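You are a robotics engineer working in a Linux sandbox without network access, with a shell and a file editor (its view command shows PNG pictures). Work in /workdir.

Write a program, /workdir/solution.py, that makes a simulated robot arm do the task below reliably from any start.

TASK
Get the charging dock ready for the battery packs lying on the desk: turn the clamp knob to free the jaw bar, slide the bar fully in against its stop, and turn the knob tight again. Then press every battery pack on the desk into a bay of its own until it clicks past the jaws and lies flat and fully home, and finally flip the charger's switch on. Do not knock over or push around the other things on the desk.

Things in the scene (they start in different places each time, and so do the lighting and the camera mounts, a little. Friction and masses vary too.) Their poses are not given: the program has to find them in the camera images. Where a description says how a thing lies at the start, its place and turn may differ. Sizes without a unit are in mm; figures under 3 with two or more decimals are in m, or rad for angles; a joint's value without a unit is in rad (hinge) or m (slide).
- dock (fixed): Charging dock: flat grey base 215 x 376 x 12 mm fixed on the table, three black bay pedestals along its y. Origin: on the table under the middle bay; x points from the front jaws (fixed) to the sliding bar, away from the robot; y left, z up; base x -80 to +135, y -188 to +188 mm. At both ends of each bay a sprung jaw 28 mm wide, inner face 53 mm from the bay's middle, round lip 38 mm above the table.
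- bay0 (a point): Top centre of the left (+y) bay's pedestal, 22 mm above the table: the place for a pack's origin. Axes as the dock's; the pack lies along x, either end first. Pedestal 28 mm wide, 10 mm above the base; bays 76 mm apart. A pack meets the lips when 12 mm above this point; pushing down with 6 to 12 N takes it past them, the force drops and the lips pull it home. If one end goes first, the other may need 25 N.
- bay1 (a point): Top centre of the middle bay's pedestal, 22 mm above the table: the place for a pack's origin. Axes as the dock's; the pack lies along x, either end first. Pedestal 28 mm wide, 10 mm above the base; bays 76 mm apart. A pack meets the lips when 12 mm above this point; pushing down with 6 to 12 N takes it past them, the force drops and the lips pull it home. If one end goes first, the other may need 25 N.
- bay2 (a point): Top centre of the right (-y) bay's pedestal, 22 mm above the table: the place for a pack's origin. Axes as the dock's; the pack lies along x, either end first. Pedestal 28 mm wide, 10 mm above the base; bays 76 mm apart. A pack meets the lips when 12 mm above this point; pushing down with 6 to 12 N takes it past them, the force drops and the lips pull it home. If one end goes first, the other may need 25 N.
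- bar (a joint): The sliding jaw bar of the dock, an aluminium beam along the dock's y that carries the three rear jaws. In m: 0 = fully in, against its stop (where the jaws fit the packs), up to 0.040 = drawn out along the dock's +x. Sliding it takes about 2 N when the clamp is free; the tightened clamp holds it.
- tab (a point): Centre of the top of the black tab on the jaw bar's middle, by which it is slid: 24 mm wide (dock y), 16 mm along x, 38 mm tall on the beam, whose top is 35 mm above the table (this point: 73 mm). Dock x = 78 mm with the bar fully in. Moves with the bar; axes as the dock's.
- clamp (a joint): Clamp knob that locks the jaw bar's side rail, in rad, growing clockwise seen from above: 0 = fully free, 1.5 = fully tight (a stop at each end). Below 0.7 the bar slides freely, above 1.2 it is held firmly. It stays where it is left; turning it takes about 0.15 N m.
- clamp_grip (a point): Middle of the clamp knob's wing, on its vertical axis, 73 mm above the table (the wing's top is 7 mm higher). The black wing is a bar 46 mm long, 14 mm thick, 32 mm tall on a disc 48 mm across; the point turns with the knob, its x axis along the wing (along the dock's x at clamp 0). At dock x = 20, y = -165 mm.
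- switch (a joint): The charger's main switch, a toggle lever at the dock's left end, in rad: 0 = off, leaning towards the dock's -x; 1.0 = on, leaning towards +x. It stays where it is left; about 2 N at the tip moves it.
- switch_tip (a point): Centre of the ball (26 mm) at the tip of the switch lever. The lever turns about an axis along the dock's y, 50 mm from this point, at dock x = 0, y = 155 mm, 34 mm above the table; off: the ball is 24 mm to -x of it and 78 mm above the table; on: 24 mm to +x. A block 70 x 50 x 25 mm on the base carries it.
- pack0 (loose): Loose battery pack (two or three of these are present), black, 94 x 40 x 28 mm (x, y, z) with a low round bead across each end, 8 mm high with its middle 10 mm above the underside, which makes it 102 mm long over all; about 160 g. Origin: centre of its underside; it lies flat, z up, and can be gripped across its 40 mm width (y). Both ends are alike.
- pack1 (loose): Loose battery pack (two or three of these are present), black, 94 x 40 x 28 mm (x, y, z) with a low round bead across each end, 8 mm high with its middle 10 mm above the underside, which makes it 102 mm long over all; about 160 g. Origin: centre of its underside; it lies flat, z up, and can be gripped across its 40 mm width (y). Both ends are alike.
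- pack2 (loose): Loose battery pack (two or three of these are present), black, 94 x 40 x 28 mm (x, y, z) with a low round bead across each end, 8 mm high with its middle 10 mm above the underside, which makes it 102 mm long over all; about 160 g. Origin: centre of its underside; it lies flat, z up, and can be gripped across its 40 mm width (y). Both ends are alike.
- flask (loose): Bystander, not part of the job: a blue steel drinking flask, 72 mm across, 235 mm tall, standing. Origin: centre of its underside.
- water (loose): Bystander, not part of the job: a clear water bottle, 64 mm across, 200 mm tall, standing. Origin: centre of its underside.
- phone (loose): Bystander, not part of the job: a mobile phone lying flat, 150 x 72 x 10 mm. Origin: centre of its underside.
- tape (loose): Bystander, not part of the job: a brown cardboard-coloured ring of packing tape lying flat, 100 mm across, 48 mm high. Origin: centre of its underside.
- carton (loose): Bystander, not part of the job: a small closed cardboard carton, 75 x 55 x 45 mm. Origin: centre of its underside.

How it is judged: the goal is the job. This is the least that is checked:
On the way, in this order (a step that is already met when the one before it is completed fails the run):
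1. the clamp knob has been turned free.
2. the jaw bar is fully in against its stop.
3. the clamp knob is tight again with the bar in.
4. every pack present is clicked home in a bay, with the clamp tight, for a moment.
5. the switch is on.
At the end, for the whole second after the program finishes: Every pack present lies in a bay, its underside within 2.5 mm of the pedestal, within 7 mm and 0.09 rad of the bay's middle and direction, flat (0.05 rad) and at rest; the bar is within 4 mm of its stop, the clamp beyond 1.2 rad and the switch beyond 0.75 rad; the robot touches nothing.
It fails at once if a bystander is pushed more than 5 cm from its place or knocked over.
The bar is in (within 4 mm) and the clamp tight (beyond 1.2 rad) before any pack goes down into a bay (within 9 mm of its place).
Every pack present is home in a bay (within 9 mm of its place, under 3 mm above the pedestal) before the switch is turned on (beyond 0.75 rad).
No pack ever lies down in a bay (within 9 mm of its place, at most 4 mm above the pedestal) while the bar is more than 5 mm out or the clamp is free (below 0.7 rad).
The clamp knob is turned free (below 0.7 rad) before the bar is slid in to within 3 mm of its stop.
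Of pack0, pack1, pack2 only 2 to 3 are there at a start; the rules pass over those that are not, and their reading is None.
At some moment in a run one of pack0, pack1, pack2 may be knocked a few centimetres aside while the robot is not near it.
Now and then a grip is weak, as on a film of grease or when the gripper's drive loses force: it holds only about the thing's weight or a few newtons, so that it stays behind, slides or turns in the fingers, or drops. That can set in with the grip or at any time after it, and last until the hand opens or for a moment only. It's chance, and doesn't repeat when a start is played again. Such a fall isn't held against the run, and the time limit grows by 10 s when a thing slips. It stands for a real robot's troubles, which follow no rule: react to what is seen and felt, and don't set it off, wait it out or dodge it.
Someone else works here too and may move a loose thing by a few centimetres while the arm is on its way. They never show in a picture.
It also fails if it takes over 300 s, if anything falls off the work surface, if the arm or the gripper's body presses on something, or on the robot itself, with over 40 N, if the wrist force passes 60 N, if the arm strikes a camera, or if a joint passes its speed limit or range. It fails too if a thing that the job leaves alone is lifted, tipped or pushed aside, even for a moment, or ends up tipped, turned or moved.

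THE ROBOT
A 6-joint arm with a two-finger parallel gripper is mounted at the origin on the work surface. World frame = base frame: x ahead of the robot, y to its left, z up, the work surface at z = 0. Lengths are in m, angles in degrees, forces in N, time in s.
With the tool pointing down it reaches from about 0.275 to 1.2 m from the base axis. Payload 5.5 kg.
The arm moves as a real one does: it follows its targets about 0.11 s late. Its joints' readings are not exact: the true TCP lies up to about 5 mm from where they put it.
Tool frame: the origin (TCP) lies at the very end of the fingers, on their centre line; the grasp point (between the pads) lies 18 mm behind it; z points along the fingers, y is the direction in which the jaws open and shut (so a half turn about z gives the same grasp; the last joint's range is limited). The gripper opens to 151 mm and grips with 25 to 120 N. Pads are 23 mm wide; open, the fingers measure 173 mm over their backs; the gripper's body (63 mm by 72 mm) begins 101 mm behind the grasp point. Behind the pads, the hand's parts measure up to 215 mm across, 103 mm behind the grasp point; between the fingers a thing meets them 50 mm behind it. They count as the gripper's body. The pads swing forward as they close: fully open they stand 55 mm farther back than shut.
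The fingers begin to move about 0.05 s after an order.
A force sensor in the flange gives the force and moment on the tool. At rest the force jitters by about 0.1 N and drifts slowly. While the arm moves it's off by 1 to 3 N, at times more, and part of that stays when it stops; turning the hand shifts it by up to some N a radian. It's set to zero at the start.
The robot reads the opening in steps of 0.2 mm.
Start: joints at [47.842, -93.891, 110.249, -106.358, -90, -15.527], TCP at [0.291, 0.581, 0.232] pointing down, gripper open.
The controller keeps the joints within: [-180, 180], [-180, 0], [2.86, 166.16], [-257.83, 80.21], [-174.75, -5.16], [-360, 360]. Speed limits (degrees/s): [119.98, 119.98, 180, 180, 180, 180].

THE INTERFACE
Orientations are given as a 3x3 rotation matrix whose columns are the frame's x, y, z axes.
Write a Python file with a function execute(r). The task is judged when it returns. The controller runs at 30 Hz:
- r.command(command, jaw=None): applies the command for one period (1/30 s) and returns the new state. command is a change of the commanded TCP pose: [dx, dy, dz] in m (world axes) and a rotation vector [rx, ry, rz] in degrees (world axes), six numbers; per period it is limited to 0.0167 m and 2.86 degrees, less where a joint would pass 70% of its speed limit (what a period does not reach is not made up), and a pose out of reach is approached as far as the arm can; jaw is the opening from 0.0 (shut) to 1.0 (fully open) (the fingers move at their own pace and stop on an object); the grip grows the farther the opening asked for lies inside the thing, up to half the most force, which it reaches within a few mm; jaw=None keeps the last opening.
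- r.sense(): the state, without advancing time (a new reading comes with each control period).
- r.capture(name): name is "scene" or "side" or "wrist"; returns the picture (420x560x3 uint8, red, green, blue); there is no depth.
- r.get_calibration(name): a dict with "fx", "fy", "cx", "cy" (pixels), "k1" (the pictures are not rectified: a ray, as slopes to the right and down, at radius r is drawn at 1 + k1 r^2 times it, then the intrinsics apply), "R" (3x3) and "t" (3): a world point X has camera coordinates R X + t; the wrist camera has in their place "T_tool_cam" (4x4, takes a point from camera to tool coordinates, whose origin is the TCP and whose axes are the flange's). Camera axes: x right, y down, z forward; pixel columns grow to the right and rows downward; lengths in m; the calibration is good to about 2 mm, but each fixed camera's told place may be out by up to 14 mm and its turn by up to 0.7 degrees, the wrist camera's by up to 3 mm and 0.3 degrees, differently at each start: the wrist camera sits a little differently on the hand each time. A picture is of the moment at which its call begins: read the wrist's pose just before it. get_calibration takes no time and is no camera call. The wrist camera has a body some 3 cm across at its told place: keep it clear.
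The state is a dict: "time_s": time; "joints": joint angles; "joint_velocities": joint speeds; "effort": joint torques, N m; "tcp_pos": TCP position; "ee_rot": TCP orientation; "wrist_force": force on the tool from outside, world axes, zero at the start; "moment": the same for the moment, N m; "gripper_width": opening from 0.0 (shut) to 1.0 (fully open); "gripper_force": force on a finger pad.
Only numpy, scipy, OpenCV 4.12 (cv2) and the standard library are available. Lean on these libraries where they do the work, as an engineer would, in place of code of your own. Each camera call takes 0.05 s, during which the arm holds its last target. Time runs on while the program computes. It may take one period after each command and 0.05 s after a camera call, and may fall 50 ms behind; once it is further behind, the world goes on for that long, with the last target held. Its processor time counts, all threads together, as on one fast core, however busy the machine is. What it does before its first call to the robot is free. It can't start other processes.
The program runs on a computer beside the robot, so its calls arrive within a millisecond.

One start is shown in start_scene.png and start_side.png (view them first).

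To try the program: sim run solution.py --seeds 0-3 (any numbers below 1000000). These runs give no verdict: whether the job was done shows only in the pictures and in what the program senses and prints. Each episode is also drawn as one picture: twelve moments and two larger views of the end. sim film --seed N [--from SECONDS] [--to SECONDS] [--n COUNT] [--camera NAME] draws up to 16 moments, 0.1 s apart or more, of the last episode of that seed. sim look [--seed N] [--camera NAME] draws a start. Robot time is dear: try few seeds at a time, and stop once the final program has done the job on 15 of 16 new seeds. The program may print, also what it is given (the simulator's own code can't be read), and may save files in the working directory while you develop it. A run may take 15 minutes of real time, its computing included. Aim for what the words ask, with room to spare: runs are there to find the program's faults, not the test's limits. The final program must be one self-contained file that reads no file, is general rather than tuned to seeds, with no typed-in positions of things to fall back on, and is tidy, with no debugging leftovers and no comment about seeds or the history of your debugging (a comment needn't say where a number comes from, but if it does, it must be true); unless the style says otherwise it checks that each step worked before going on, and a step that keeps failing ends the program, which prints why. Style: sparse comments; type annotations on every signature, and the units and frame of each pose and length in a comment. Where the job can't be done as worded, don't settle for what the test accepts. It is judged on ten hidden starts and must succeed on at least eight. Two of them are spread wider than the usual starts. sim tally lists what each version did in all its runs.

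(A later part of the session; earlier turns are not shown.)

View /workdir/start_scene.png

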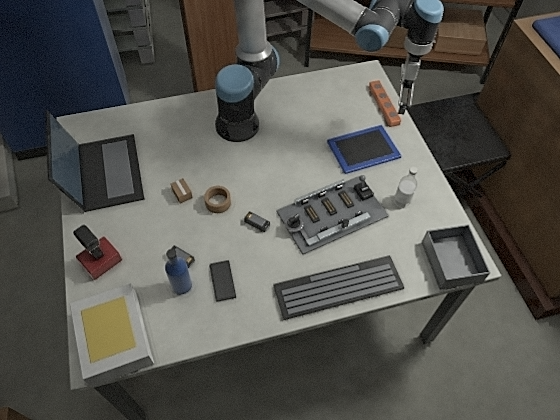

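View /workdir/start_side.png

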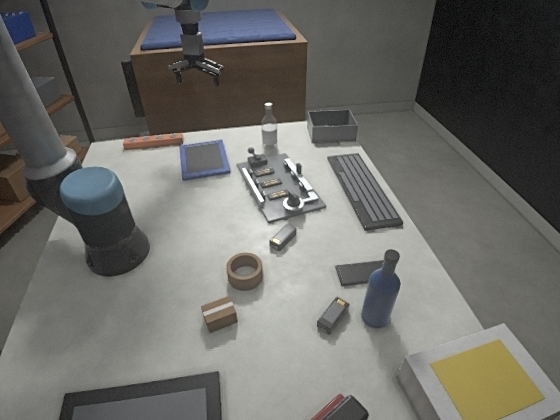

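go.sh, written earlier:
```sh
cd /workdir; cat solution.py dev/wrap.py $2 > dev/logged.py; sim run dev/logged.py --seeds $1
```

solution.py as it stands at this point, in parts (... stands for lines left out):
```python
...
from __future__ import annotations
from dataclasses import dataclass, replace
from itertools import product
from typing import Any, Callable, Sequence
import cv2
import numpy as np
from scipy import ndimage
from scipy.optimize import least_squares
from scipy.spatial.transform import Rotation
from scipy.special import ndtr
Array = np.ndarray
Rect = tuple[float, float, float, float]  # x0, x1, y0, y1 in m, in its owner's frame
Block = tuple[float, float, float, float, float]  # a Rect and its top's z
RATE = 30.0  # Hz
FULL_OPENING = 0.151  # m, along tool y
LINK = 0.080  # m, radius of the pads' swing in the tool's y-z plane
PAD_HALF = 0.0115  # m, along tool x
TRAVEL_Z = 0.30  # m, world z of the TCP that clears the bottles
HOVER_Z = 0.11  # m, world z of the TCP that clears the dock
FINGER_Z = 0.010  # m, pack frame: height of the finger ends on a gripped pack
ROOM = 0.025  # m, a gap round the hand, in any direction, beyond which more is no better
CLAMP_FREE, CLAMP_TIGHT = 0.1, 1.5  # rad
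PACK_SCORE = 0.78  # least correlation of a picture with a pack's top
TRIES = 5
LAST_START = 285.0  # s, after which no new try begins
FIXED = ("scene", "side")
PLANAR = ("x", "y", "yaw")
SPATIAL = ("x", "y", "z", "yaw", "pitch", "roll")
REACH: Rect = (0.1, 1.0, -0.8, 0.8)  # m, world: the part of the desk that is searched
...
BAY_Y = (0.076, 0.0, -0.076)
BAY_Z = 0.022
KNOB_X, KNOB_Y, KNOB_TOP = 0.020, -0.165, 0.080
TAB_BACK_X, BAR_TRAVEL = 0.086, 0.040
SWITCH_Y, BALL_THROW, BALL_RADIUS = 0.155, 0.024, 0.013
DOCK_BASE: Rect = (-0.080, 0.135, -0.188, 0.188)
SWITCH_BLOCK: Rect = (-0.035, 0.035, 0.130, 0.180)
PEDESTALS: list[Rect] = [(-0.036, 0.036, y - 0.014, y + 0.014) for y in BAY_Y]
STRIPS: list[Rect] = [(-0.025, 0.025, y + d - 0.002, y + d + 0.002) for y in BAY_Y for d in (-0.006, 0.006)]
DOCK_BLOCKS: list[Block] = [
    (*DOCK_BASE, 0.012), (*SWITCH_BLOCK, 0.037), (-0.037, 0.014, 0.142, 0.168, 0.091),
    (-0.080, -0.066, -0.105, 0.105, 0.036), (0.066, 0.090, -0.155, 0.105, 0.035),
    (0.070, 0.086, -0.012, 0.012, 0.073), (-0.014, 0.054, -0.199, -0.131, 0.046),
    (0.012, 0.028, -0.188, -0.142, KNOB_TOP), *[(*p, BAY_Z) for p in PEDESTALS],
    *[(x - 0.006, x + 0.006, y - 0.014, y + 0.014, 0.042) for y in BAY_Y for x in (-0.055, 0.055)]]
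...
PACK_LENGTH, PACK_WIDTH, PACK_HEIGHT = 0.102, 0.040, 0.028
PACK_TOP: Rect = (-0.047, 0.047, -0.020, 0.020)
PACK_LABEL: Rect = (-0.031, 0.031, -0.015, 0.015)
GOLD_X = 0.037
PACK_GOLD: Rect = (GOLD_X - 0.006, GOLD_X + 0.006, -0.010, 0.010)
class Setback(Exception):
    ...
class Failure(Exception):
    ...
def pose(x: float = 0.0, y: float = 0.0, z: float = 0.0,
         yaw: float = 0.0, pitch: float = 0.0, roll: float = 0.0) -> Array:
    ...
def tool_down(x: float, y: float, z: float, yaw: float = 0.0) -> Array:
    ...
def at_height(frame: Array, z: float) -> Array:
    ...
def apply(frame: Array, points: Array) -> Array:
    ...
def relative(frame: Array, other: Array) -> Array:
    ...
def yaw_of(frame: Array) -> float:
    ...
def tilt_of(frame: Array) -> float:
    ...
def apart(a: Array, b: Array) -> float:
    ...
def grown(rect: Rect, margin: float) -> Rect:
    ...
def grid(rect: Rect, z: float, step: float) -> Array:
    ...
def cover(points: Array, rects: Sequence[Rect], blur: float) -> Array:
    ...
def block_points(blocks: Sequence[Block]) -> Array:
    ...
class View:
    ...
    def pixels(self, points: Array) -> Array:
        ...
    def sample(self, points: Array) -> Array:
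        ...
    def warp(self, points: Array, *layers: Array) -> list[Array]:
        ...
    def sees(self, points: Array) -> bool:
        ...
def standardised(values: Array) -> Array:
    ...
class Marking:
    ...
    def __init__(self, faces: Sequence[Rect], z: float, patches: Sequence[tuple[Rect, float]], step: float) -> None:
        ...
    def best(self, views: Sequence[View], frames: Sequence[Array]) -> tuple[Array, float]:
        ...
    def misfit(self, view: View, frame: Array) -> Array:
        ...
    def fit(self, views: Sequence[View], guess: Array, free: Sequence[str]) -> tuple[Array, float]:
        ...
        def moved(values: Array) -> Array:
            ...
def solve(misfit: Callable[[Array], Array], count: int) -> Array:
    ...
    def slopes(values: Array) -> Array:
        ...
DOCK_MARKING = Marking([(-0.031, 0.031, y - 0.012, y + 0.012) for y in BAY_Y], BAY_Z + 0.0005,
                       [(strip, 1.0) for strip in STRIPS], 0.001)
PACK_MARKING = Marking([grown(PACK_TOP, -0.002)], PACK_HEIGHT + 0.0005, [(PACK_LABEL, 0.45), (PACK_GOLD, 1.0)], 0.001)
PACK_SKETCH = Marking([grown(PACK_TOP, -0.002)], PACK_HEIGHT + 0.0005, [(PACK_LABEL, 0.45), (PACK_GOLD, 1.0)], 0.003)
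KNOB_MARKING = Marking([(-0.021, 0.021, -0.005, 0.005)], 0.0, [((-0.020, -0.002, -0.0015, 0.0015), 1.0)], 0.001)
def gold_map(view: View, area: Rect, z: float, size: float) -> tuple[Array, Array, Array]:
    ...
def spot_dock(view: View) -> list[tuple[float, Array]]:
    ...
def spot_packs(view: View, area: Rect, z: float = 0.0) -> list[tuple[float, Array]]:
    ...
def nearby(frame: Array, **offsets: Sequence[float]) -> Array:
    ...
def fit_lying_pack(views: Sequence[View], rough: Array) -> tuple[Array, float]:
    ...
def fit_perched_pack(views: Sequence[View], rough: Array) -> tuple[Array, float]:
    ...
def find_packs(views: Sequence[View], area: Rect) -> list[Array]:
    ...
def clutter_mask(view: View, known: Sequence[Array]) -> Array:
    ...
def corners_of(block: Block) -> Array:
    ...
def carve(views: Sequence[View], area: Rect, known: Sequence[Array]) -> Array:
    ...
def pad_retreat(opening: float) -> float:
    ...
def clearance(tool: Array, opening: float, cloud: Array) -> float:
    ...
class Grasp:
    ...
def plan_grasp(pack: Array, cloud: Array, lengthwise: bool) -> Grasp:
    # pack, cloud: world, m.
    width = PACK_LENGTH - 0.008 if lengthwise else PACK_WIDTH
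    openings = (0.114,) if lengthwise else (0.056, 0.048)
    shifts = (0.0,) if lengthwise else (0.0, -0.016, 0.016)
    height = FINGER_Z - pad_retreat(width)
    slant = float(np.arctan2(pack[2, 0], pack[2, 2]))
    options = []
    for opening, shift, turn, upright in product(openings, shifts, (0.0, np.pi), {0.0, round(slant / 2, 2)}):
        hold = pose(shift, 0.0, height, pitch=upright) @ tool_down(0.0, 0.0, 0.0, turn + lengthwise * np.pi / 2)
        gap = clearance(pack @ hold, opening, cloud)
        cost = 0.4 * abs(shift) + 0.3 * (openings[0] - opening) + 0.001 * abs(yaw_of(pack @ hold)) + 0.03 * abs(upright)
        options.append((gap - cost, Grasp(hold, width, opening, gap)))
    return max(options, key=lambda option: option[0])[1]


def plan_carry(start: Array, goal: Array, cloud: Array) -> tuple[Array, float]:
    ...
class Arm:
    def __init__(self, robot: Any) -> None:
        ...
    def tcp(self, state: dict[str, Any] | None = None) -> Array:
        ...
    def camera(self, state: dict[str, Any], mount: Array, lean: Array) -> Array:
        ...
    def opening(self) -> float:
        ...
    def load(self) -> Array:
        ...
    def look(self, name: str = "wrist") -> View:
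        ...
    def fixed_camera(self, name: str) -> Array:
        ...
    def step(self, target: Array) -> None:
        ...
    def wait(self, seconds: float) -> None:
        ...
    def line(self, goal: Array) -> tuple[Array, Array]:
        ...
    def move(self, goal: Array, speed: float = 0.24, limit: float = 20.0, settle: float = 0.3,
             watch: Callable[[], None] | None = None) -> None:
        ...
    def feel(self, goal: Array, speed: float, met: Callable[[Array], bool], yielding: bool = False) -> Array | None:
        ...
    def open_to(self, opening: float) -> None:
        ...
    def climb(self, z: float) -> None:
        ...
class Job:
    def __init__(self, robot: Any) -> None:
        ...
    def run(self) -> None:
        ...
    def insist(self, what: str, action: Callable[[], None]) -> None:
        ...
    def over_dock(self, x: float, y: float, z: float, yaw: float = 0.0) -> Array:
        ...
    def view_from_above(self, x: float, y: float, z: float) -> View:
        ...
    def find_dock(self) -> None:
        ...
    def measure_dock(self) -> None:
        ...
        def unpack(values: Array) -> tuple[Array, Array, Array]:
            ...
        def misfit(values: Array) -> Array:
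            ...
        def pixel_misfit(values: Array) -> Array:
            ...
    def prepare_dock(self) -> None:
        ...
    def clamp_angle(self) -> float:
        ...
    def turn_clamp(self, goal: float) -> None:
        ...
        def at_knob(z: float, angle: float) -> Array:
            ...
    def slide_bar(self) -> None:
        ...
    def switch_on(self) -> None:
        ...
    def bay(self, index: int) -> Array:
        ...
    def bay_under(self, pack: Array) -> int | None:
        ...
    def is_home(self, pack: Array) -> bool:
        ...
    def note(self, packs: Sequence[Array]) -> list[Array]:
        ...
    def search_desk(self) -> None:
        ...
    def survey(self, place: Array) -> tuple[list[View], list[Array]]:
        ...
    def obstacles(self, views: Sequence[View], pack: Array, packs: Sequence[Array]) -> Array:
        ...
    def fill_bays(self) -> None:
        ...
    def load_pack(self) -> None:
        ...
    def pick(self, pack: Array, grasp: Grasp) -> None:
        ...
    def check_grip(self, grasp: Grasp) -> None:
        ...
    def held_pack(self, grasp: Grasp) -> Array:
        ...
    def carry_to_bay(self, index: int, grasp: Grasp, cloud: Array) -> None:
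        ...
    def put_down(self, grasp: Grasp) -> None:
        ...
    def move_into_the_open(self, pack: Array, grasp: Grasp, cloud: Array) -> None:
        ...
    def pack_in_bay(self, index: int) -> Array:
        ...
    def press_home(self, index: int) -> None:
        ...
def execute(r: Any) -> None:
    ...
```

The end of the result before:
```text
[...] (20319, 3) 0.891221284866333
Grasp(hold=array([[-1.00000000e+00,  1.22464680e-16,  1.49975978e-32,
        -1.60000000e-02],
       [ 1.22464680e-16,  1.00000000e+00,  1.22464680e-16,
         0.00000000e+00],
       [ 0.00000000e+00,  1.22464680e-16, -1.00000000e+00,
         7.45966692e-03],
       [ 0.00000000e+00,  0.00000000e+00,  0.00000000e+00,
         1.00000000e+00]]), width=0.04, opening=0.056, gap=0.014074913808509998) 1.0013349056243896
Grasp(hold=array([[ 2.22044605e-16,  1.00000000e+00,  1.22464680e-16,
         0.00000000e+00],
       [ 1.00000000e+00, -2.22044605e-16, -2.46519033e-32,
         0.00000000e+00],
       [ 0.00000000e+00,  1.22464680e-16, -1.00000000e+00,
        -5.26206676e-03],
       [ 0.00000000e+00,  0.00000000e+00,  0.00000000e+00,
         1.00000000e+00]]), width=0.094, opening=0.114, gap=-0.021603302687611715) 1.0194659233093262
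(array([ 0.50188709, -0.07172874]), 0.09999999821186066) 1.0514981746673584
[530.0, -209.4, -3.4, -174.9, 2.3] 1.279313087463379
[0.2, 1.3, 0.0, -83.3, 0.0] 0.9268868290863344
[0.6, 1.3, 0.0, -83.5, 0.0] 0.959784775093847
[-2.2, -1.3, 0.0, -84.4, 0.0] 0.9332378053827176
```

```bash
cd /workdir; python3 - <<'E'
s=open('/workdir/solution.py').read()
s=s.replace("ROOM = 0.025","ROOM = 0.016").replace("width = PACK_LENGTH - 0.008 if","width = PACK_LENGTH if").replace("height = FINGER_Z - pad_retreat(width)","height = (0.004 if lengthwise else FINGER_Z) - pad_retreat(width)")
open('/workdir/solution.py','w').write(s)
E
time sh dev/go.sh 0; cat $(ls -t data/*.txt|head -1)
```

```text
seed 0: ran (226.2 s, 5.02 s of it while the program computed)
  peaks (forces smoothed over 0.04 s; joint_speed as a share of its limit): {'wrist_N': 39.15, 'joint_speed': 0.43}; upsets: ['pack0 knocked at 52.8 s']
  printed:
    94 s, trying to put a pack in its bay: the pack does not click home
    127 s, trying to put a pack in its bay: the pack does not click home
    159 s, trying to put a pack in its bay: the pack does not click home
    192 s, trying to put a pack in its bay: the pack does not click home
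    225 s, trying to put a pack in its bay: the pack does not click home
    Stopped: could not put a pack in its bay: the pack does not click home.
    log 22496
seed 0 drawn, picture: /workdir/pics/film_6_0.png
1 run
   3.1 #2 fit [[575.7, 83.1, 0.0, -11.3, 0.0, 0.0], 0.975] cpu0.0
   6.9 #3 feel [0.1, -0.0, 22.7, 0.0, -0.0, 180.0] cpu0.1
  12.9 #6 fit [[576.0, 83.2, 0.5, -11.3, 0.0, 0.0], 0.979] cpu0.0
  12.9 #6 fit [[576.7, 81.8, 0.7, -11.3, 0.0, 0.0], 0.983] cpu0.1
  12.9 #6 fit [[575.5, 83.6, 0.6, -11.3, 0.0, 0.0], 0.932] cpu0.0
  12.9 #6 fit [[577.1, 85.9, 0.7, -11.1, 0.0, 0.0], 0.955] cpu0.1
  12.9 #6 measure_dock [[577.0, 83.9, 0.0, -11.3, 0.0, 0.0], [-0.8, -1.6, -0.1, 0.1, 0.0, 0.1], [0.0046, 0.0007], -0.745, [8.6878, -2.5907, 0.0]] cpu1.8
  14.8 #7 fit [[563.6, -80.9, 80.0, -90.6, 0.0, 0.0], 0.888] cpu0.0
  14.8 #7 clamp_angle 1.384 cpu0.0
  17.1 #7 feel None cpu0.0
  19.3 #7 feel None cpu0.1
  20.1 #7 feel None cpu0.0
  21.3 #8 fit [[563.0, -82.3, 80.0, -16.9, 0.0, 0.0], 0.787] cpu0.0
  21.3 #8 clamp_angle 0.099 cpu0.0
  25.6 #8 feel None cpu0.1
  26.7 #8 feel [98.2, -0.0, 52.3, -0.0, -0.1, -180.0] cpu0.1
  28.5 #9 fit [[562.8, -82.3, 80.0, -16.8, 0.0, 0.0], 0.789] cpu0.0
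  28.5 #9 clamp_angle 0.096 cpu0.0
  30.9 #9 feel None cpu0.0
  33.2 #9 feel None cpu0.1
  34.1 #9 feel None cpu0.0
  35.2 #10 fit [[563.8, -81.4, 80.0, -95.7, 0.0, 0.0], 0.866] cpu0.0
  35.2 #10 clamp_angle 1.474 cpu0.0
  40.4 #10 feel None cpu0.1
  41.5 #10 feel [98.3, -0.0, 52.2, -0.0, -0.1, -180.0] cpu0.0
  44.0 #11 find_packs [] cpu0.1
  45.5 #12 find_packs [] cpu0.1
  47.3 #13 find_packs [] cpu0.1
  48.8 #14 find_packs [] cpu0.1
  51.9 #15 fit [[623.4, -246.5, -0.0, 177.7, 0.0, 0.0], 0.9] cpu0.0
  51.9 #15 fit [[520.4, -369.2, -0.0, -152.4, 0.0, 0.0], 0.91] cpu0.0
  51.9 #15 find_packs [[623.4, -246.5, 0.0, 177.7, 0.0, 0.0], [520.4, -369.2, 0.0, -152.4, 0.0, 0.0]] cpu0.1
  55.5 #18 find_packs [[623.4, -246.9, 0.0, 177.6, 0.0, 0.0], [520.2, -369.2, 0.0, -152.5, 0.0, 0.0]] cpu1.3
  55.5 #18 obstacles (33223, 3) cpu0.4
  55.5 #18 plan_grasp ('G', [16.0, 0.0, 7.5, 180.0, 0.0, 180.0], 0.056, 0.016) cpu0.2
  58.9 #19 fit [[623.3, -246.7, 0.0, 178.4, 0.0, 0.0], 0.893] cpu0.1
  59.8 #20 fit [[623.7, -246.3, 0.0, 177.6, 0.0, 0.0], 0.763] cpu0.0
  61.1 #20 pick None cpu0.3
  61.1 #20 plan_carry [[0.5849, -0.1182], 0.1] cpu0.0
  63.2 #21 fit [[18.3, 0.4, 4.5, -179.9, -3.2, -180.0], 0.812] cpu0.1
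  63.2 #21 held_pack [18.3, 0.4, 4.5, -179.9, -3.2, -180.0] cpu0.2
  64.2 #22 fit [[18.5, 0.5, 4.2, -179.7, -2.5, -180.0], 0.806] cpu0.2
  64.2 #22 held_pack [18.5, 0.5, 4.2, -179.7, -2.5, -180.0] cpu0.2
  67.0 #22 feel [-17.6, -75.7, 29.6, 0.3, 2.4, -180.0] cpu0.1
  68.3 #23 fit [[565.7, 8.7, 30.2, 168.9, 6.4, 0.0], 0.828] cpu0.1
  68.3 #23 pack_in_bay [3.6, -75.9, 30.2, -179.8, 6.4, 0.0] cpu0.1
  72.6 #23 feel [28.3, -76.1, 49.9, 0.0, -0.0, 180.0] cpu0.1
  73.6 #24 fit [[565.8, 8.7, 29.2, 168.8, 5.4, 0.0], 0.832] cpu0.1
  73.6 #24 pack_in_bay [3.7, -75.9, 29.2, -179.9, 5.4, 0.0] cpu0.1
  77.7 #24 feel [28.2, -76.1, 49.9, 0.0, -0.0, 180.0] cpu0.1
  78.7 #25 fit [[565.8, 8.7, 29.2, 168.8, 5.4, 0.0], 0.832] cpu0.1
  78.7 #25 pack_in_bay [3.7, -75.9, 29.2, -179.9, 5.4, 0.0] cpu0.1
  82.7 #25 feel [28.1, -76.0, 49.9, 0.0, -0.0, 180.0] cpu0.1
  83.7 #26 fit [[565.8, 8.7, 29.3, 168.8, 5.4, 0.0], 0.832] cpu0.1
  83.7 #26 pack_in_bay [3.8, -75.9, 29.3, -179.9, 5.4, 0.0] cpu0.1
  87.8 #26 feel [28.1, -76.0, 49.9, 0.0, -0.0, 180.0] cpu0.1
  88.8 #27 fit [[565.8, 8.7, 29.2, 168.8, 5.4, 0.0], 0.832] cpu0.0
  88.8 #27 pack_in_bay [3.7, -75.9, 29.2, -179.9, 5.4, 0.0] cpu0.1
  92.9 #27 feel [28.1, -76.0, 49.9, 0.0, -0.0, 180.0] cpu0.1
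  93.9 #28 fit [[565.8, 8.7, 29.2, 168.8, 5.4, 0.0], 0.832] cpu0.0
  93.9 #28 pack_in_bay [3.7, -75.9, 29.2, -179.9, 5.4, 0.0] cpu0.1
  98.1 #31 find_packs [[560.7, 8.8, 21.4, 168.8, 1.0, 1.8], [520.2, -370.2, 0.0, -151.9, 0.0, 0.0]] cpu1.1
 101.1 #32 fit [[565.8, 8.7, 29.3, 168.8, 5.4, 0.0], 0.833] cpu0.1
 101.1 #32 pack_in_bay [3.7, -75.9, 29.3, -179.9, 5.4, 0.0] cpu0.2
 105.2 #32 feel [28.1, -76.0, 49.9, 0.0, -0.0, 180.0] cpu0.1
 106.2 #33 fit [[565.8, 8.7, 29.3, 168.8, 5.4, 0.0], 0.831] cpu0.1
 106.2 #33 pack_in_bay [3.8, -75.9, 29.3, -179.9, 5.4, 0.0] cpu0.1
 110.3 #33 feel [28.1, -76.0, 49.9, 0.0, -0.0, 180.0] cpu0.1
 111.3 #34 fit [[565.8, 8.7, 29.3, 168.8, 5.4, 0.0], 0.833] cpu0.1
 111.3 #34 pack_in_bay [3.8, -75.9, 29.3, -179.9, 5.4, 0.0] cpu0.1
 115.4 #34 feel [28.1, -76.0, 49.9, 0.0, -0.0, 180.0] cpu0.1
 116.4 #35 fit [[565.8, 8.7, 29.2, 168.8, 5.4, 0.0], 0.833] cpu0.1
 116.4 #35 pack_in_bay [3.7, -75.9, 29.2, -179.9, 5.4, 0.0] cpu0.1
 120.5 #35 feel [28.1, -76.0, 49.9, 0.0, -0.0, 180.0] cpu0.1
 121.5 #36 fit [[565.7, 8.7, 29.2, 168.8, 5.4, 0.0], 0.833] cpu0.1
 121.5 #36 pack_in_bay [3.7, -75.9, 29.2, -179.9, 5.4, 0.0] cpu0.1
 125.6 #36 feel [28.1, -76.0, 49.9, 0.0, -0.0, 180.0] cpu0.1
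 126.6 #37 fit [[565.8, 8.7, 29.2, 168.8, 5.4, 0.0], 0.833] cpu0.0
 126.6 #37 pack_in_bay [3.7, -75.9, 29.2, -179.9, 5.4, 0.0] cpu0.1
 130.8 #40 find_packs [[560.6, 8.7, 21.4, 168.8, 1.0, 1.9], [520.2, -370.3, 0.0, -151.9, 0.0, 0.0]] cpu0.6
 133.6 #41 fit [[565.8, 8.7, 29.3, 168.8, 5.4, 0.0], 0.833] cpu0.1
 133.6 #41 pack_in_bay [3.8, -75.9, 29.3, -179.9, 5.4, 0.0] cpu0.1
 137.7 #41 feel [28.1, -76.0, 49.9, 0.0, -0.0, 180.0] cpu0.1
 138.7 #42 fit [[565.9, 8.7, 29.4, 168.8, 5.5, 0.0], 0.833] cpu0.1
 138.7 #42 pack_in_bay [3.8, -75.9, 29.4, -179.9, 5.5, 0.0] cpu0.2
 142.9 #42 feel [28.1, -76.0, 49.9, 0.0, -0.0, 180.0] cpu0.1
 143.9 #43 fit [[565.8, 8.7, 29.2, 168.8, 5.4, 0.0], 0.832] cpu0.1
 143.9 #43 pack_in_bay [3.7, -75.9, 29.2, -179.9, 5.4, 0.0] cpu0.1
 147.9 #43 feel [28.1, -76.0, 49.9, 0.0, -0.0, 180.0] cpu0.1
 148.9 #44 fit [[565.8, 8.7, 29.2, 168.8, 5.4, 0.0], 0.832] cpu0.1
 148.9 #44 pack_in_bay [3.7, -75.9, 29.2, -179.9, 5.4, 0.0] cpu0.1
 153.0 #44 feel [28.1, -76.0, 49.9, 0.0, -0.0, 180.0] cpu0.1
 154.0 #45 fit [[565.7, 8.7, 29.2, 168.8, 5.4, 0.0], 0.832] cpu0.0
 154.0 #45 pack_in_bay [3.7, -75.9, 29.2, -179.9, 5.4, 0.0] cpu0.1
 158.1 #45 feel [28.1, -76.0, 49.9, 0.0, -0.0, 180.0] cpu0.1
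 159.1 #46 fit [[565.8, 8.7, 29.3, 168.8, 5.4, 0.0], 0.832] cpu0.1
 159.1 #46 pack_in_bay [3.7, -75.9, 29.3, -179.9, 5.4, 0.0] cpu0.1
 163.4 #49 find_packs [[560.6, 8.8, 21.4, 168.8, 1.0, 1.8], [520.1, -370.3, 0.0, -151.9, 0.0, 0.0]] cpu1.0
 166.4 #50 fit [[565.9, 8.7, 29.5, 168.8, 5.5, 0.0], 0.832] cpu0.1
 166.4 #50 pack_in_bay [3.8, -75.9, 29.5, -179.9, 5.5, 0.0] cpu0.2
 170.5 #50 feel [28.1, -76.0, 49.9, 0.0, -0.0, 180.0] cpu0.1
 171.5 #51 fit [[565.8, 8.7, 29.3, 168.8, 5.4, 0.0], 0.832] cpu0.1
 171.5 #51 pack_in_bay [3.7, -75.9, 29.3, -179.9, 5.4, 0.0] cpu0.1
 175.6 #51 feel [28.1, -76.0, 49.9, 0.0, -0.0, 180.0] cpu0.1
 176.6 #52 fit [[565.8, 8.7, 29.3, 168.8, 5.4, 0.0], 0.832] cpu0.0
 176.6 #52 pack_in_bay [3.7, -75.9, 29.3, -179.9, 5.4, 0.0] cpu0.1
 180.7 #52 feel [28.1, -76.0, 49.9, 0.0, -0.0, 180.0] cpu0.1
 181.7 #53 fit [[565.8, 8.7, 29.3, 168.8, 5.4, 0.0], 0.832] cpu0.1
 181.7 #53 pack_in_bay [3.7, -75.9, 29.3, -179.9, 5.4, 0.0] cpu0.2
 185.8 #53 feel [28.1, -76.0, 49.9, 0.0, -0.0, 180.0] cpu0.1
 186.8 #54 fit [[565.8, 8.7, 29.3, 168.8, 5.5, 0.0], 0.832] cpu0.1
 186.8 #54 pack_in_bay [3.8, -75.9, 29.3, -179.9, 5.5, 0.0] cpu0.1
 191.0 #54 feel [28.1, -76.0, 49.9, 0.0, -0.0, 180.0] cpu0.1
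 192.0 #55 fit [[565.8, 8.7, 29.3, 168.8, 5.4, 0.0], 0.832] cpu0.1
 192.0 #55 pack_in_bay [3.8, -75.9, 29.3, -179.9, 5.4, 0.0] cpu0.1
 196.3 #58 find_packs [[560.6, 8.8, 21.4, 168.8, 1.1, 1.8], [520.1, -370.3, 0.0, -151.9, 0.0, 0.0]] cpu0.8
 199.0 #59 fit [[565.9, 8.7, 29.4, 168.8, 5.5, 0.0], 0.832] cpu0.1
 199.0 #59 pack_in_bay [3.8, -75.9, 29.4, -179.9, 5.5, 0.0] cpu0.2
 203.2 #59 feel [28.1, -76.0, 49.9, 0.0, -0.0, 180.0] cpu0.1
 204.2 #60 fit [[565.8, 8.7, 29.3, 168.8, 5.4, 0.0], 0.832] cpu0.0
 204.2 #60 pack_in_bay [3.8, -75.9, 29.3, -179.9, 5.4, 0.0] cpu0.1
 208.2 #60 feel [28.1, -76.0, 49.9, 0.0, -0.0, 180.0] cpu0.1
 209.2 #61 fit [[565.8, 8.7, 29.4, 168.8, 5.5, 0.0], 0.832] cpu0.1
 209.2 #61 pack_in_bay [3.8, -75.9, 29.4, -179.9, 5.5, 0.0] cpu0.1
 213.3 #61 feel [28.1, -76.0, 49.9, 0.0, -0.0, 180.0] cpu0.1
 214.3 #62 fit [[565.8, 8.7, 29.4, 168.8, 5.5, 0.0], 0.832] cpu0.1
 214.3 #62 pack_in_bay [3.8, -75.9, 29.4, -179.9, 5.5, 0.0] cpu0.1
 218.4 #62 feel [28.1, -76.0, 49.9, 0.0, -0.0, 180.0] cpu0.1
 219.4 #63 fit [[565.9, 8.7, 29.5, 168.8, 5.5, 0.0], 0.832] cpu0.1
 219.4 #63 pack_in_bay [3.8, -75.9, 29.5, -179.9, 5.5, 0.0] cpu0.1
 223.6 #63 feel [28.1, -76.0, 49.9, 0.0, -0.0, 180.0] cpu0.1
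 224.6 #64 fit [[565.8, 8.7, 29.4, 168.8, 5.5, 0.0], 0.832] cpu0.0
 224.6 #64 pack_in_bay [3.8, -75.9, 29.4, -179.9, 5.5, 0.0] cpu0.1

real	6m33.526s
user	0m0.048s
sys	0m0.010s
```

```bash
cd /workdir; cat > dev/show.py <<'E'
import sys,pickle,cv2,numpy as np
D=pickle.load(open(f'/workdir/data/{sys.argv[1]}.pkl','rb'))
ims=[]
for a in sys.argv[2:]:
    im=D['I'][int(a.rstrip('z'))][2][...,::-1].copy()
    if a.endswith('z'): im=cv2.resize(im[110:320,160:440],None,fx=2,fy=2,interpolation=cv2.INTER_CUBIC)
    cv2.putText(im,a,(5,20),0,.7,(0,255,255),2);ims.append(im)
n=min(3,len(ims))
while len(ims)%n: ims.append(ims[0]*0)
cv2.imwrite('/workdir/dev/m.png',np.vstack([np.hstack(ims[i:i+n]) for i in range(0,len(ims),n)]))
E
python3 dev/show.py 22496 8z 16 17 18 19z 20z 21z 24z 30; python3 -c "import matplotlib"
```

View /workdir/dev/m.png

```text
Traceback (most recent call last):
  File "<string>", line 1, in <module>
    import matplotlib
ModuleNotFoundError: No module named 'matplotlib'
```

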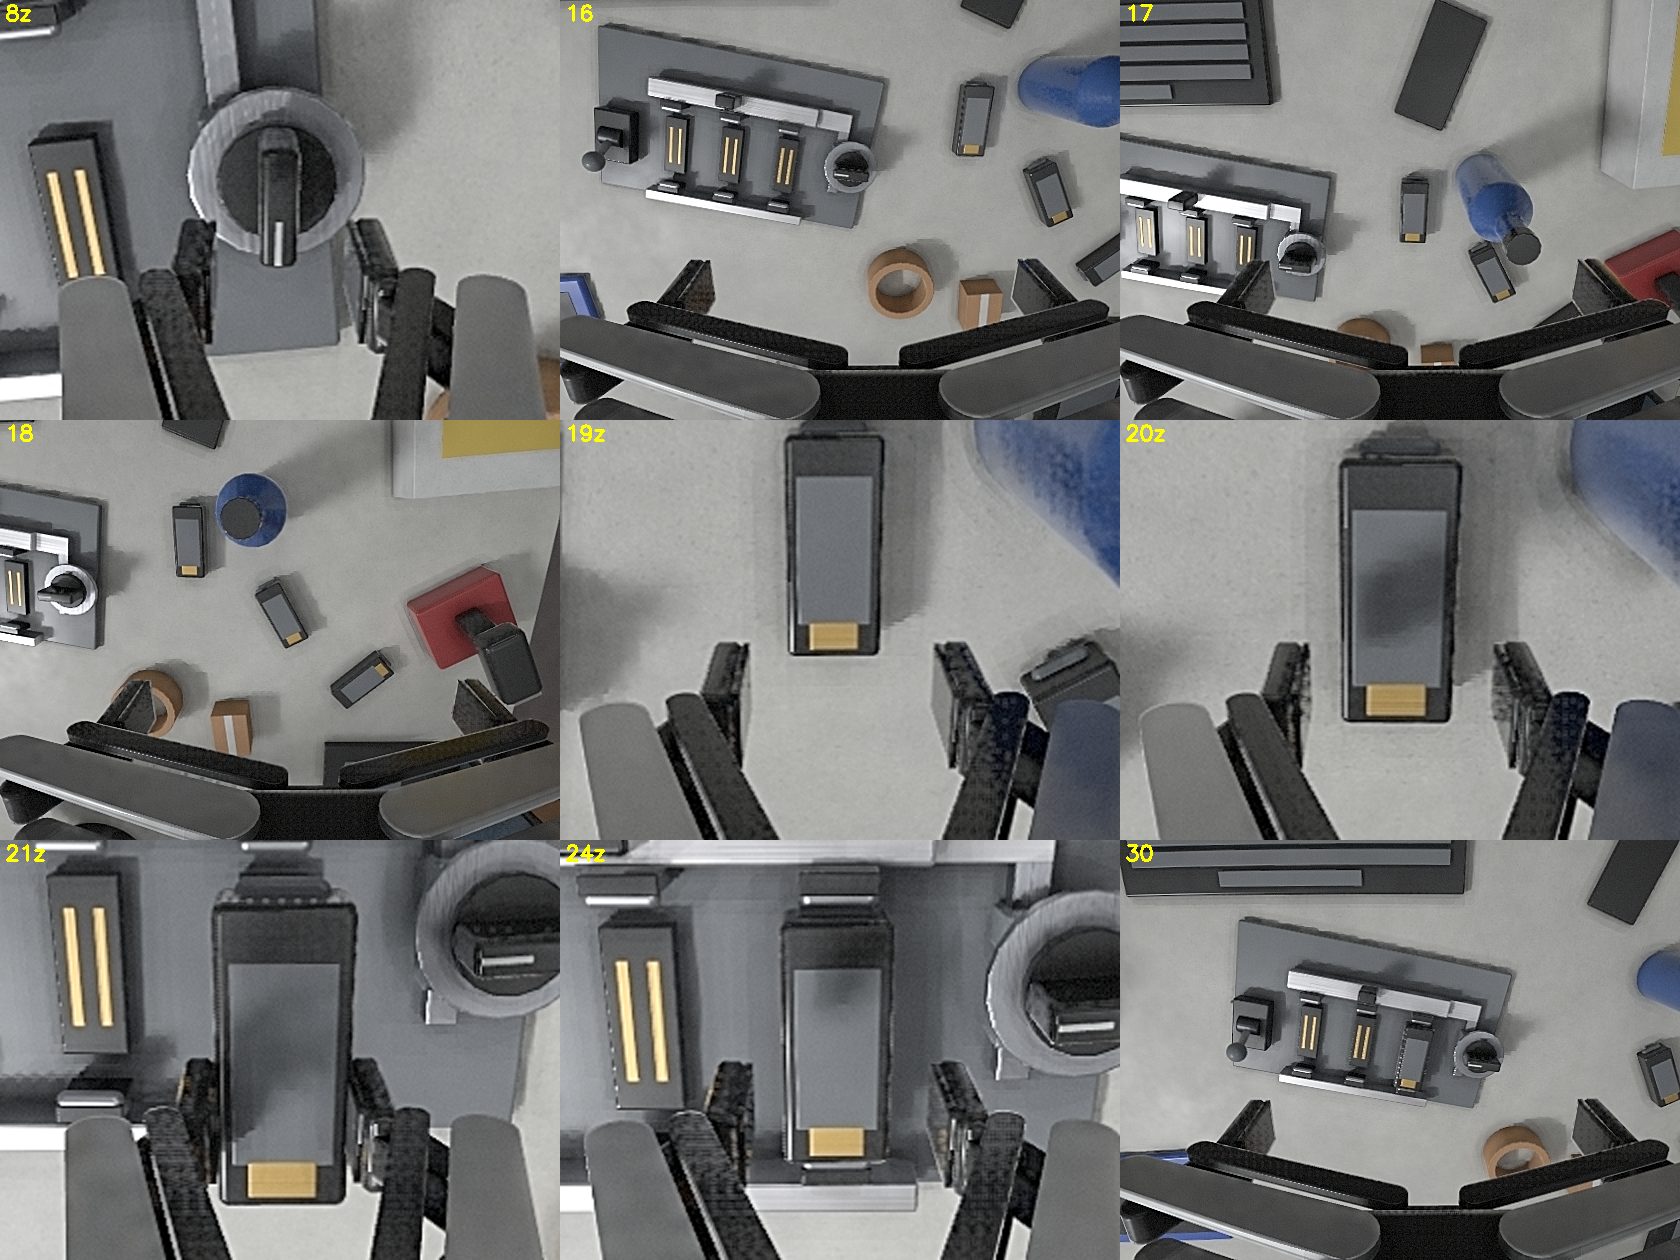

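```bash
cd /workdir; cat > dev/tr.py <<'E'
import sys,pickle,numpy as np
D=pickle.load(open(f'/workdir/data/{sys.argv[1]}.pkl','rb'));S=D['S'];T=D['dock']
a=sys.argv[2:]
for t0,t1,n in zip(a[::3],a[1::3],a[2::3]):
    X=S[(S[:,0]>=float(t0))&(S[:,0]<=float(t1))];print('t xyz F Mz w gf')
    for s in X[::int(n)]:
        p=(s[1:4]+[0,0,D['rise']]-T[:3,3])@T[:3,:3]*1000;F=(s[4:7]-X[0,4:7])@T[:3,:3]
        print('%.2f | %.1f %.1f %.1f | %.1f %.1f %.1f | %.2f | %.1f %.0f'%(s[0],*p,*F,s[9]-X[0,9],s[10]*151,s[11]))
E
python3 dev/tr.py 22496 30 34.3 5 24.5 26.8 4 64.1 67.2 3 72.1 72.7 1
cat > dev/ld.py <<'E'
import sys,pickle,time;sys.path.insert(0,'/workdir')
from solution import *
import solution as S
cv2.setNumThreads(1)
f=lambda x:np.round([*x[:3,3]*1000,*Rotation.from_matrix(x[:3,:3]).as_euler('ZYX',degrees=True)],1).tolist()
class Log:
    def __init__(s,k):
        s.D=D=pickle.load(open(f'/workdir/data/{k}.pkl','rb'));s.i=0
        s.job=Job(s);a=s.job.arm;a.mount,a.lean,a.rise=D['mount'],D['lean'],D['rise'];s.job.dock=D['dock']
    def sense(s): return s.D['I'][s.i][1]
    def capture(s,n): return s.D['I'][s.i][2]
    def get_calibration(s,n): return s.D['cal'][n]
    def v(s,i): s.i=i;return s.job.arm.look(s.D['I'][i][0])
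E
cd dev; python3 - <<'E'
from ld import *
L=Log('22496')
for i in (15,16,17,18):
    v=L.v(i);print(i,len(gold_map(v,REACH,.028,.006)[2]))
    for s,T in spot_packs(v,(.32,.92,-.65,.15))[:5]: 
        g,s2=PACK_SKETCH.fit([v],T,PLANAR);print(round(s,2),f(T),round(s2,2))
E
```

```text
t xyz F Mz w gf
30.01 | 20.0 -165.0 58.0 | 0.0 0.0 0.0 | 0.00 | 17.7 0
30.18 | 20.0 -165.0 58.0 | -0.0 0.1 -0.1 | -0.00 | 15.9 0
30.34 | 20.2 -165.3 58.5 | -8.8 -0.8 15.6 | 0.06 | 10.6 60
30.51 | 20.0 -165.2 58.6 | -3.5 -1.2 7.7 | 0.05 | 10.4 60
30.68 | 20.0 -165.2 58.7 | -0.5 -1.4 3.6 | 0.06 | 10.4 60
30.84 | 19.9 -165.2 58.7 | 0.9 -1.5 1.1 | 0.04 | 10.4 60
31.01 | 19.9 -165.2 58.7 | 0.7 -1.7 0.9 | 0.12 | 10.4 60
31.18 | 19.9 -165.3 58.7 | 0.8 -2.7 0.7 | 0.10 | 10.4 60
31.34 | 19.9 -165.3 58.7 | 0.4 -4.4 1.2 | 0.09 | 10.4 60
31.51 | 19.9 -165.3 58.7 | 0.1 -5.1 1.4 | 0.08 | 10.4 60
31.68 | 19.9 -165.3 58.7 | 0.8 -6.1 0.7 | 0.07 | 10.4 60
31.84 | 19.9 -165.3 58.7 | 0.2 -7.2 0.8 | 0.07 | 10.4 60
32.01 | 19.9 -165.4 58.7 | -0.9 -8.1 1.3 | 0.07 | 10.4 60
32.17 | 19.9 -165.4 58.7 | -1.2 -9.4 1.7 | 0.06 | 10.4 60
32.34 | 19.9 -165.4 58.7 | -1.4 -10.6 0.7 | 0.08 | 10.4 60
32.51 | 19.9 -165.4 58.7 | -2.2 -10.9 1.1 | 0.07 | 10.4 60
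32.67 | 19.9 -165.4 58.7 | -3.4 -12.2 1.8 | 0.09 | 10.4 61
32.84 | 19.8 -165.4 58.7 | -4.2 -13.0 1.7 | 0.11 | 10.4 61
33.01 | 19.8 -165.5 58.7 | -5.4 -13.5 1.8 | 0.10 | 10.4 61
33.17 | 19.8 -165.5 58.7 | -5.2 -13.7 2.5 | 0.07 | 10.4 61
33.34 | 19.8 -165.5 58.7 | -5.8 -13.9 2.2 | 0.11 | 10.4 61
33.51 | 19.8 -165.5 58.7 | -6.8 -13.8 2.1 | 0.11 | 10.4 61
33.67 | 19.8 -165.5 58.7 | -6.4 -14.1 2.2 | 0.11 | 10.4 61
33.84 | 19.8 -165.5 58.7 | -6.4 -14.3 2.3 | 0.11 | 10.4 61
34.01 | 19.8 -165.5 58.7 | -7.0 -14.5 2.4 | 0.11 | 10.4 61
34.17 | 19.4 -165.3 58.3 | -5.8 -9.8 0.2 | -0.05 | 16.8 0
t xyz F Mz w gf
24.52 | 122.1 -0.0 52.1 | 0.0 0.0 0.0 | 0.00 | -0.0 2
24.66 | 119.5 -0.0 52.1 | -0.0 0.7 -0.0 | -0.02 | -0.0 2
24.79 | 116.9 -0.0 52.1 | -0.2 -0.0 -0.3 | -0.01 | -0.0 2
24.93 | 114.3 -0.0 52.1 | 0.1 0.3 -0.5 | -0.01 | -0.0 2
25.06 | 111.6 -0.0 52.1 | 0.4 0.1 -0.4 | -0.03 | -0.0 2
25.19 | 109.0 -0.0 52.1 | 0.3 0.0 -0.7 | -0.03 | -0.0 2
25.32 | 106.4 -0.0 52.1 | -0.2 0.3 -0.2 | -0.01 | -0.0 2
25.46 | 103.8 -0.0 52.1 | -0.1 0.3 -0.6 | -0.02 | -0.0 1
25.59 | 101.9 -0.0 52.1 | 0.2 -0.1 -0.1 | -0.03 | -0.0 1
25.73 | 101.5 -0.0 52.1 | 0.0 0.0 -0.0 | -0.02 | -0.0 1
25.86 | 100.9 -0.0 52.1 | 0.0 0.2 -0.1 | -0.02 | -0.0 1
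25.99 | 100.3 -0.0 52.1 | 0.1 -0.1 -0.1 | -0.02 | -0.0 1
26.12 | 99.6 -0.0 52.1 | 0.4 0.0 -0.1 | -0.02 | -0.0 1
26.26 | 98.9 -0.0 52.1 | 0.2 -0.0 -0.4 | -0.02 | -0.0 1
26.39 | 98.4 -0.0 52.1 | 3.8 0.2 -3.3 | -0.03 | -0.0 3
26.52 | 98.2 -0.0 52.3 | 10.6 0.8 -9.6 | -0.04 | -0.0 7
26.66 | 98.3 -0.1 52.3 | 7.1 0.6 -5.5 | -0.02 | -0.0 5
26.79 | 98.6 -0.1 52.2 | -2.9 -0.5 1.8 | -0.02 | 0.0 0
t xyz F Mz w gf
64.12 | -18.4 -75.6 55.5 | 0.0 0.0 0.0 | 0.00 | 37.4 61
64.38 | -18.2 -75.6 55.4 | 0.0 -0.2 0.5 | 0.00 | 37.4 61
64.47 | -17.9 -75.7 53.9 | 0.5 -0.3 1.4 | -0.01 | 37.4 61
64.58 | -18.2 -75.6 48.0 | 0.4 0.4 -0.7 | 0.00 | 37.4 61
64.67 | -17.9 -75.6 45.6 | 4.0 0.0 3.5 | -0.01 | 37.4 62
64.78 | -17.7 -75.6 45.3 | 4.0 0.3 2.8 | -0.03 | 37.4 62
64.88 | -17.6 -75.7 45.0 | 4.4 0.0 2.7 | -0.03 | 37.4 62
64.97 | -17.6 -75.7 44.3 | 4.6 0.3 1.8 | -0.02 | 37.4 62
65.08 | -17.7 -75.7 43.5 | 4.5 -0.2 1.1 | -0.03 | 37.4 62
65.17 | -17.7 -75.6 42.6 | 4.7 -0.1 1.2 | -0.03 | 37.4 62
65.28 | -17.7 -75.6 41.9 | 4.6 -0.1 0.9 | -0.03 | 37.4 62
65.38 | -17.7 -75.6 41.1 | 3.3 0.0 3.9 | -0.03 | 37.4 62
65.47 | -17.6 -75.7 40.5 | 1.4 0.0 11.0 | -0.02 | 37.4 63
65.58 | -17.3 -75.7 40.0 | 1.1 0.0 13.1 | -0.02 | 37.4 63
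65.67 | -17.3 -75.7 39.2 | 2.2 -0.1 11.2 | -0.03 | 37.4 63
65.78 | -17.3 -75.7 38.4 | 3.5 -0.0 9.6 | -0.05 | 37.4 63
65.88 | -17.3 -75.7 37.5 | 4.6 -0.3 7.9 | -0.04 | 37.4 62
65.97 | -17.3 -75.7 36.7 | 5.3 0.0 5.6 | -0.05 | 37.4 62
66.08 | -17.3 -75.7 35.9 | 6.2 -0.1 4.3 | -0.04 | 37.4 62
66.17 | -17.2 -75.7 35.1 | 7.2 -0.1 3.2 | -0.04 | 37.4 62
66.28 | -17.1 -75.7 34.4 | 8.3 -0.1 2.6 | -0.06 | 37.4 62
66.38 | -17.0 -75.7 33.6 | 8.6 0.2 1.6 | -0.04 | 37.4 62
66.47 | -17.0 -75.7 32.7 | 8.8 0.3 0.7 | -0.04 | 37.4 61
66.58 | -17.1 -75.7 31.9 | 6.4 -0.1 2.5 | -0.03 | 37.4 62
66.67 | -17.2 -75.6 31.1 | -1.0 -0.2 12.4 | -0.01 | 37.4 63
66.78 | -17.4 -75.6 30.4 | -2.6 0.0 12.3 | 0.01 | 37.4 63
66.88 | -17.6 -75.7 29.6 | -13.5 -0.3 32.7 | 0.11 | 37.4 65
66.97 | -17.6 -75.7 29.7 | -7.9 -0.7 19.5 | 0.10 | 37.4 64
67.08 | -17.7 -75.7 29.8 | -4.8 -0.9 14.4 | 0.13 | 37.4 63
67.17 | -18.1 -75.6 29.3 | 0.4 0.2 2.0 | 0.00 | 49.1 0
t xyz F Mz w gf
72.12 | 28.1 -76.0 51.6 | 0.0 0.0 0.0 | 0.00 | 0.0 0
72.16 | 28.1 -76.0 51.4 | -0.1 0.2 0.1 | -0.01 | 0.0 0
72.19 | 28.2 -76.0 51.2 | 0.3 0.3 0.3 | 0.00 | 0.0 1
72.22 | 28.2 -76.0 51.0 | -0.4 0.4 -0.0 | -0.00 | 0.0 0
72.26 | 28.1 -76.0 50.7 | -0.3 0.6 -0.2 | 0.00 | 0.0 0
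72.29 | 28.1 -76.0 50.5 | -0.3 0.5 0.0 | 0.01 | 0.0 0
72.33 | 28.2 -76.0 50.3 | 0.1 0.6 0.3 | 0.00 | 0.0 0
72.36 | 28.2 -76.0 50.1 | -0.8 -0.2 4.0 | 0.00 | 0.0 3
72.39 | 28.3 -76.0 50.0 | -7.4 0.5 15.0 | 0.01 | 0.0 8
72.42 | 28.3 -76.0 50.0 | -11.0 0.3 21.3 | 0.02 | 0.0 11
72.46 | 28.3 -76.1 49.9 | -14.5 0.6 27.6 | 0.02 | 0.0 14
72.49 | 28.4 -76.1 49.9 | -17.8 0.3 33.8 | 0.03 | 0.0 17
72.53 | 28.4 -76.1 49.9 | -16.1 0.4 28.6 | 0.03 | 0.0 15
72.56 | 28.3 -76.0 50.0 | -10.8 0.5 18.8 | 0.01 | 0.0 10
72.59 | 28.3 -76.0 50.0 | -8.6 0.0 14.7 | 0.00 | 0.0 8
72.62 | 28.3 -76.0 50.0 | -7.8 0.2 13.9 | 0.01 | 0.0 7
72.66 | 28.3 -76.0 50.0 | -7.5 0.2 13.5 | 0.02 | 0.0 7
72.69 | 28.3 -76.0 50.1 | -4.1 0.5 6.7 | 0.01 | 0.0 4
15 10
0.83 [623.9, -247.2, -0.0, 175.0, 0.0, 0.0] 0.88
0.68 [518.5, -369.4, 0.0, -155.0, 0.0, 0.0] 0.92
0.45 [564.7, 103.8, 0.0, -40.0, 0.0, 0.0] 0.49
0.43 [535.3, 42.8, 0.0, -70.0, 0.0, 0.0] 0.45
0.37 [550.4, 119.5, 0.0, -65.0, 0.0, 0.0] 0.44
16 15
0.89 [624.0, -244.0, 0.0, 180.0, 0.0, 0.0] 0.93
0.81 [520.0, -369.5, -0.0, -150.0, 0.0, 0.0] 0.93
0.42 [550.4, 115.7, -0.0, -75.0, 0.0, 0.0] 0.46
0.41 [398.7, -152.8, 0.0, 110.0, 0.0, 0.0] 0.43
0.38 [381.7, -163.2, 0.0, -40.0, 0.0, 0.0] 0.34
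17 11
0.63 [620.9, -247.2, -0.0, 175.0, 0.0, 0.0] 0.88
0.6 [518.5, -372.4, 0.0, -155.0, 0.0, 0.0] 0.92
0.47 [601.7, -366.4, 0.0, -165.0, 0.0, 0.0] 0.49
0.45 [566.8, 109.2, 0.0, -45.0, 0.0, 0.0] 0.44
0.44 [544.5, 20.6, 0.0, -25.0, 0.0, 0.0] 0.48
18 16
0.84 [413.2, -488.7, 0.0, -50.0, 0.0, 0.0] 0.9
0.81 [620.9, -247.2, -0.0, 175.0, 0.0, 0.0] 0.9
0.73 [518.5, -372.4, 0.0, -155.0, 0.0, 0.0] 0.93
0.5 [419.8, -675.2, 0.0, 45.0, 0.0, 0.0] 0.35
0.42 [542.3, 8.6, 0.0, -15.0, 0.0, 0.0] 0.49
```

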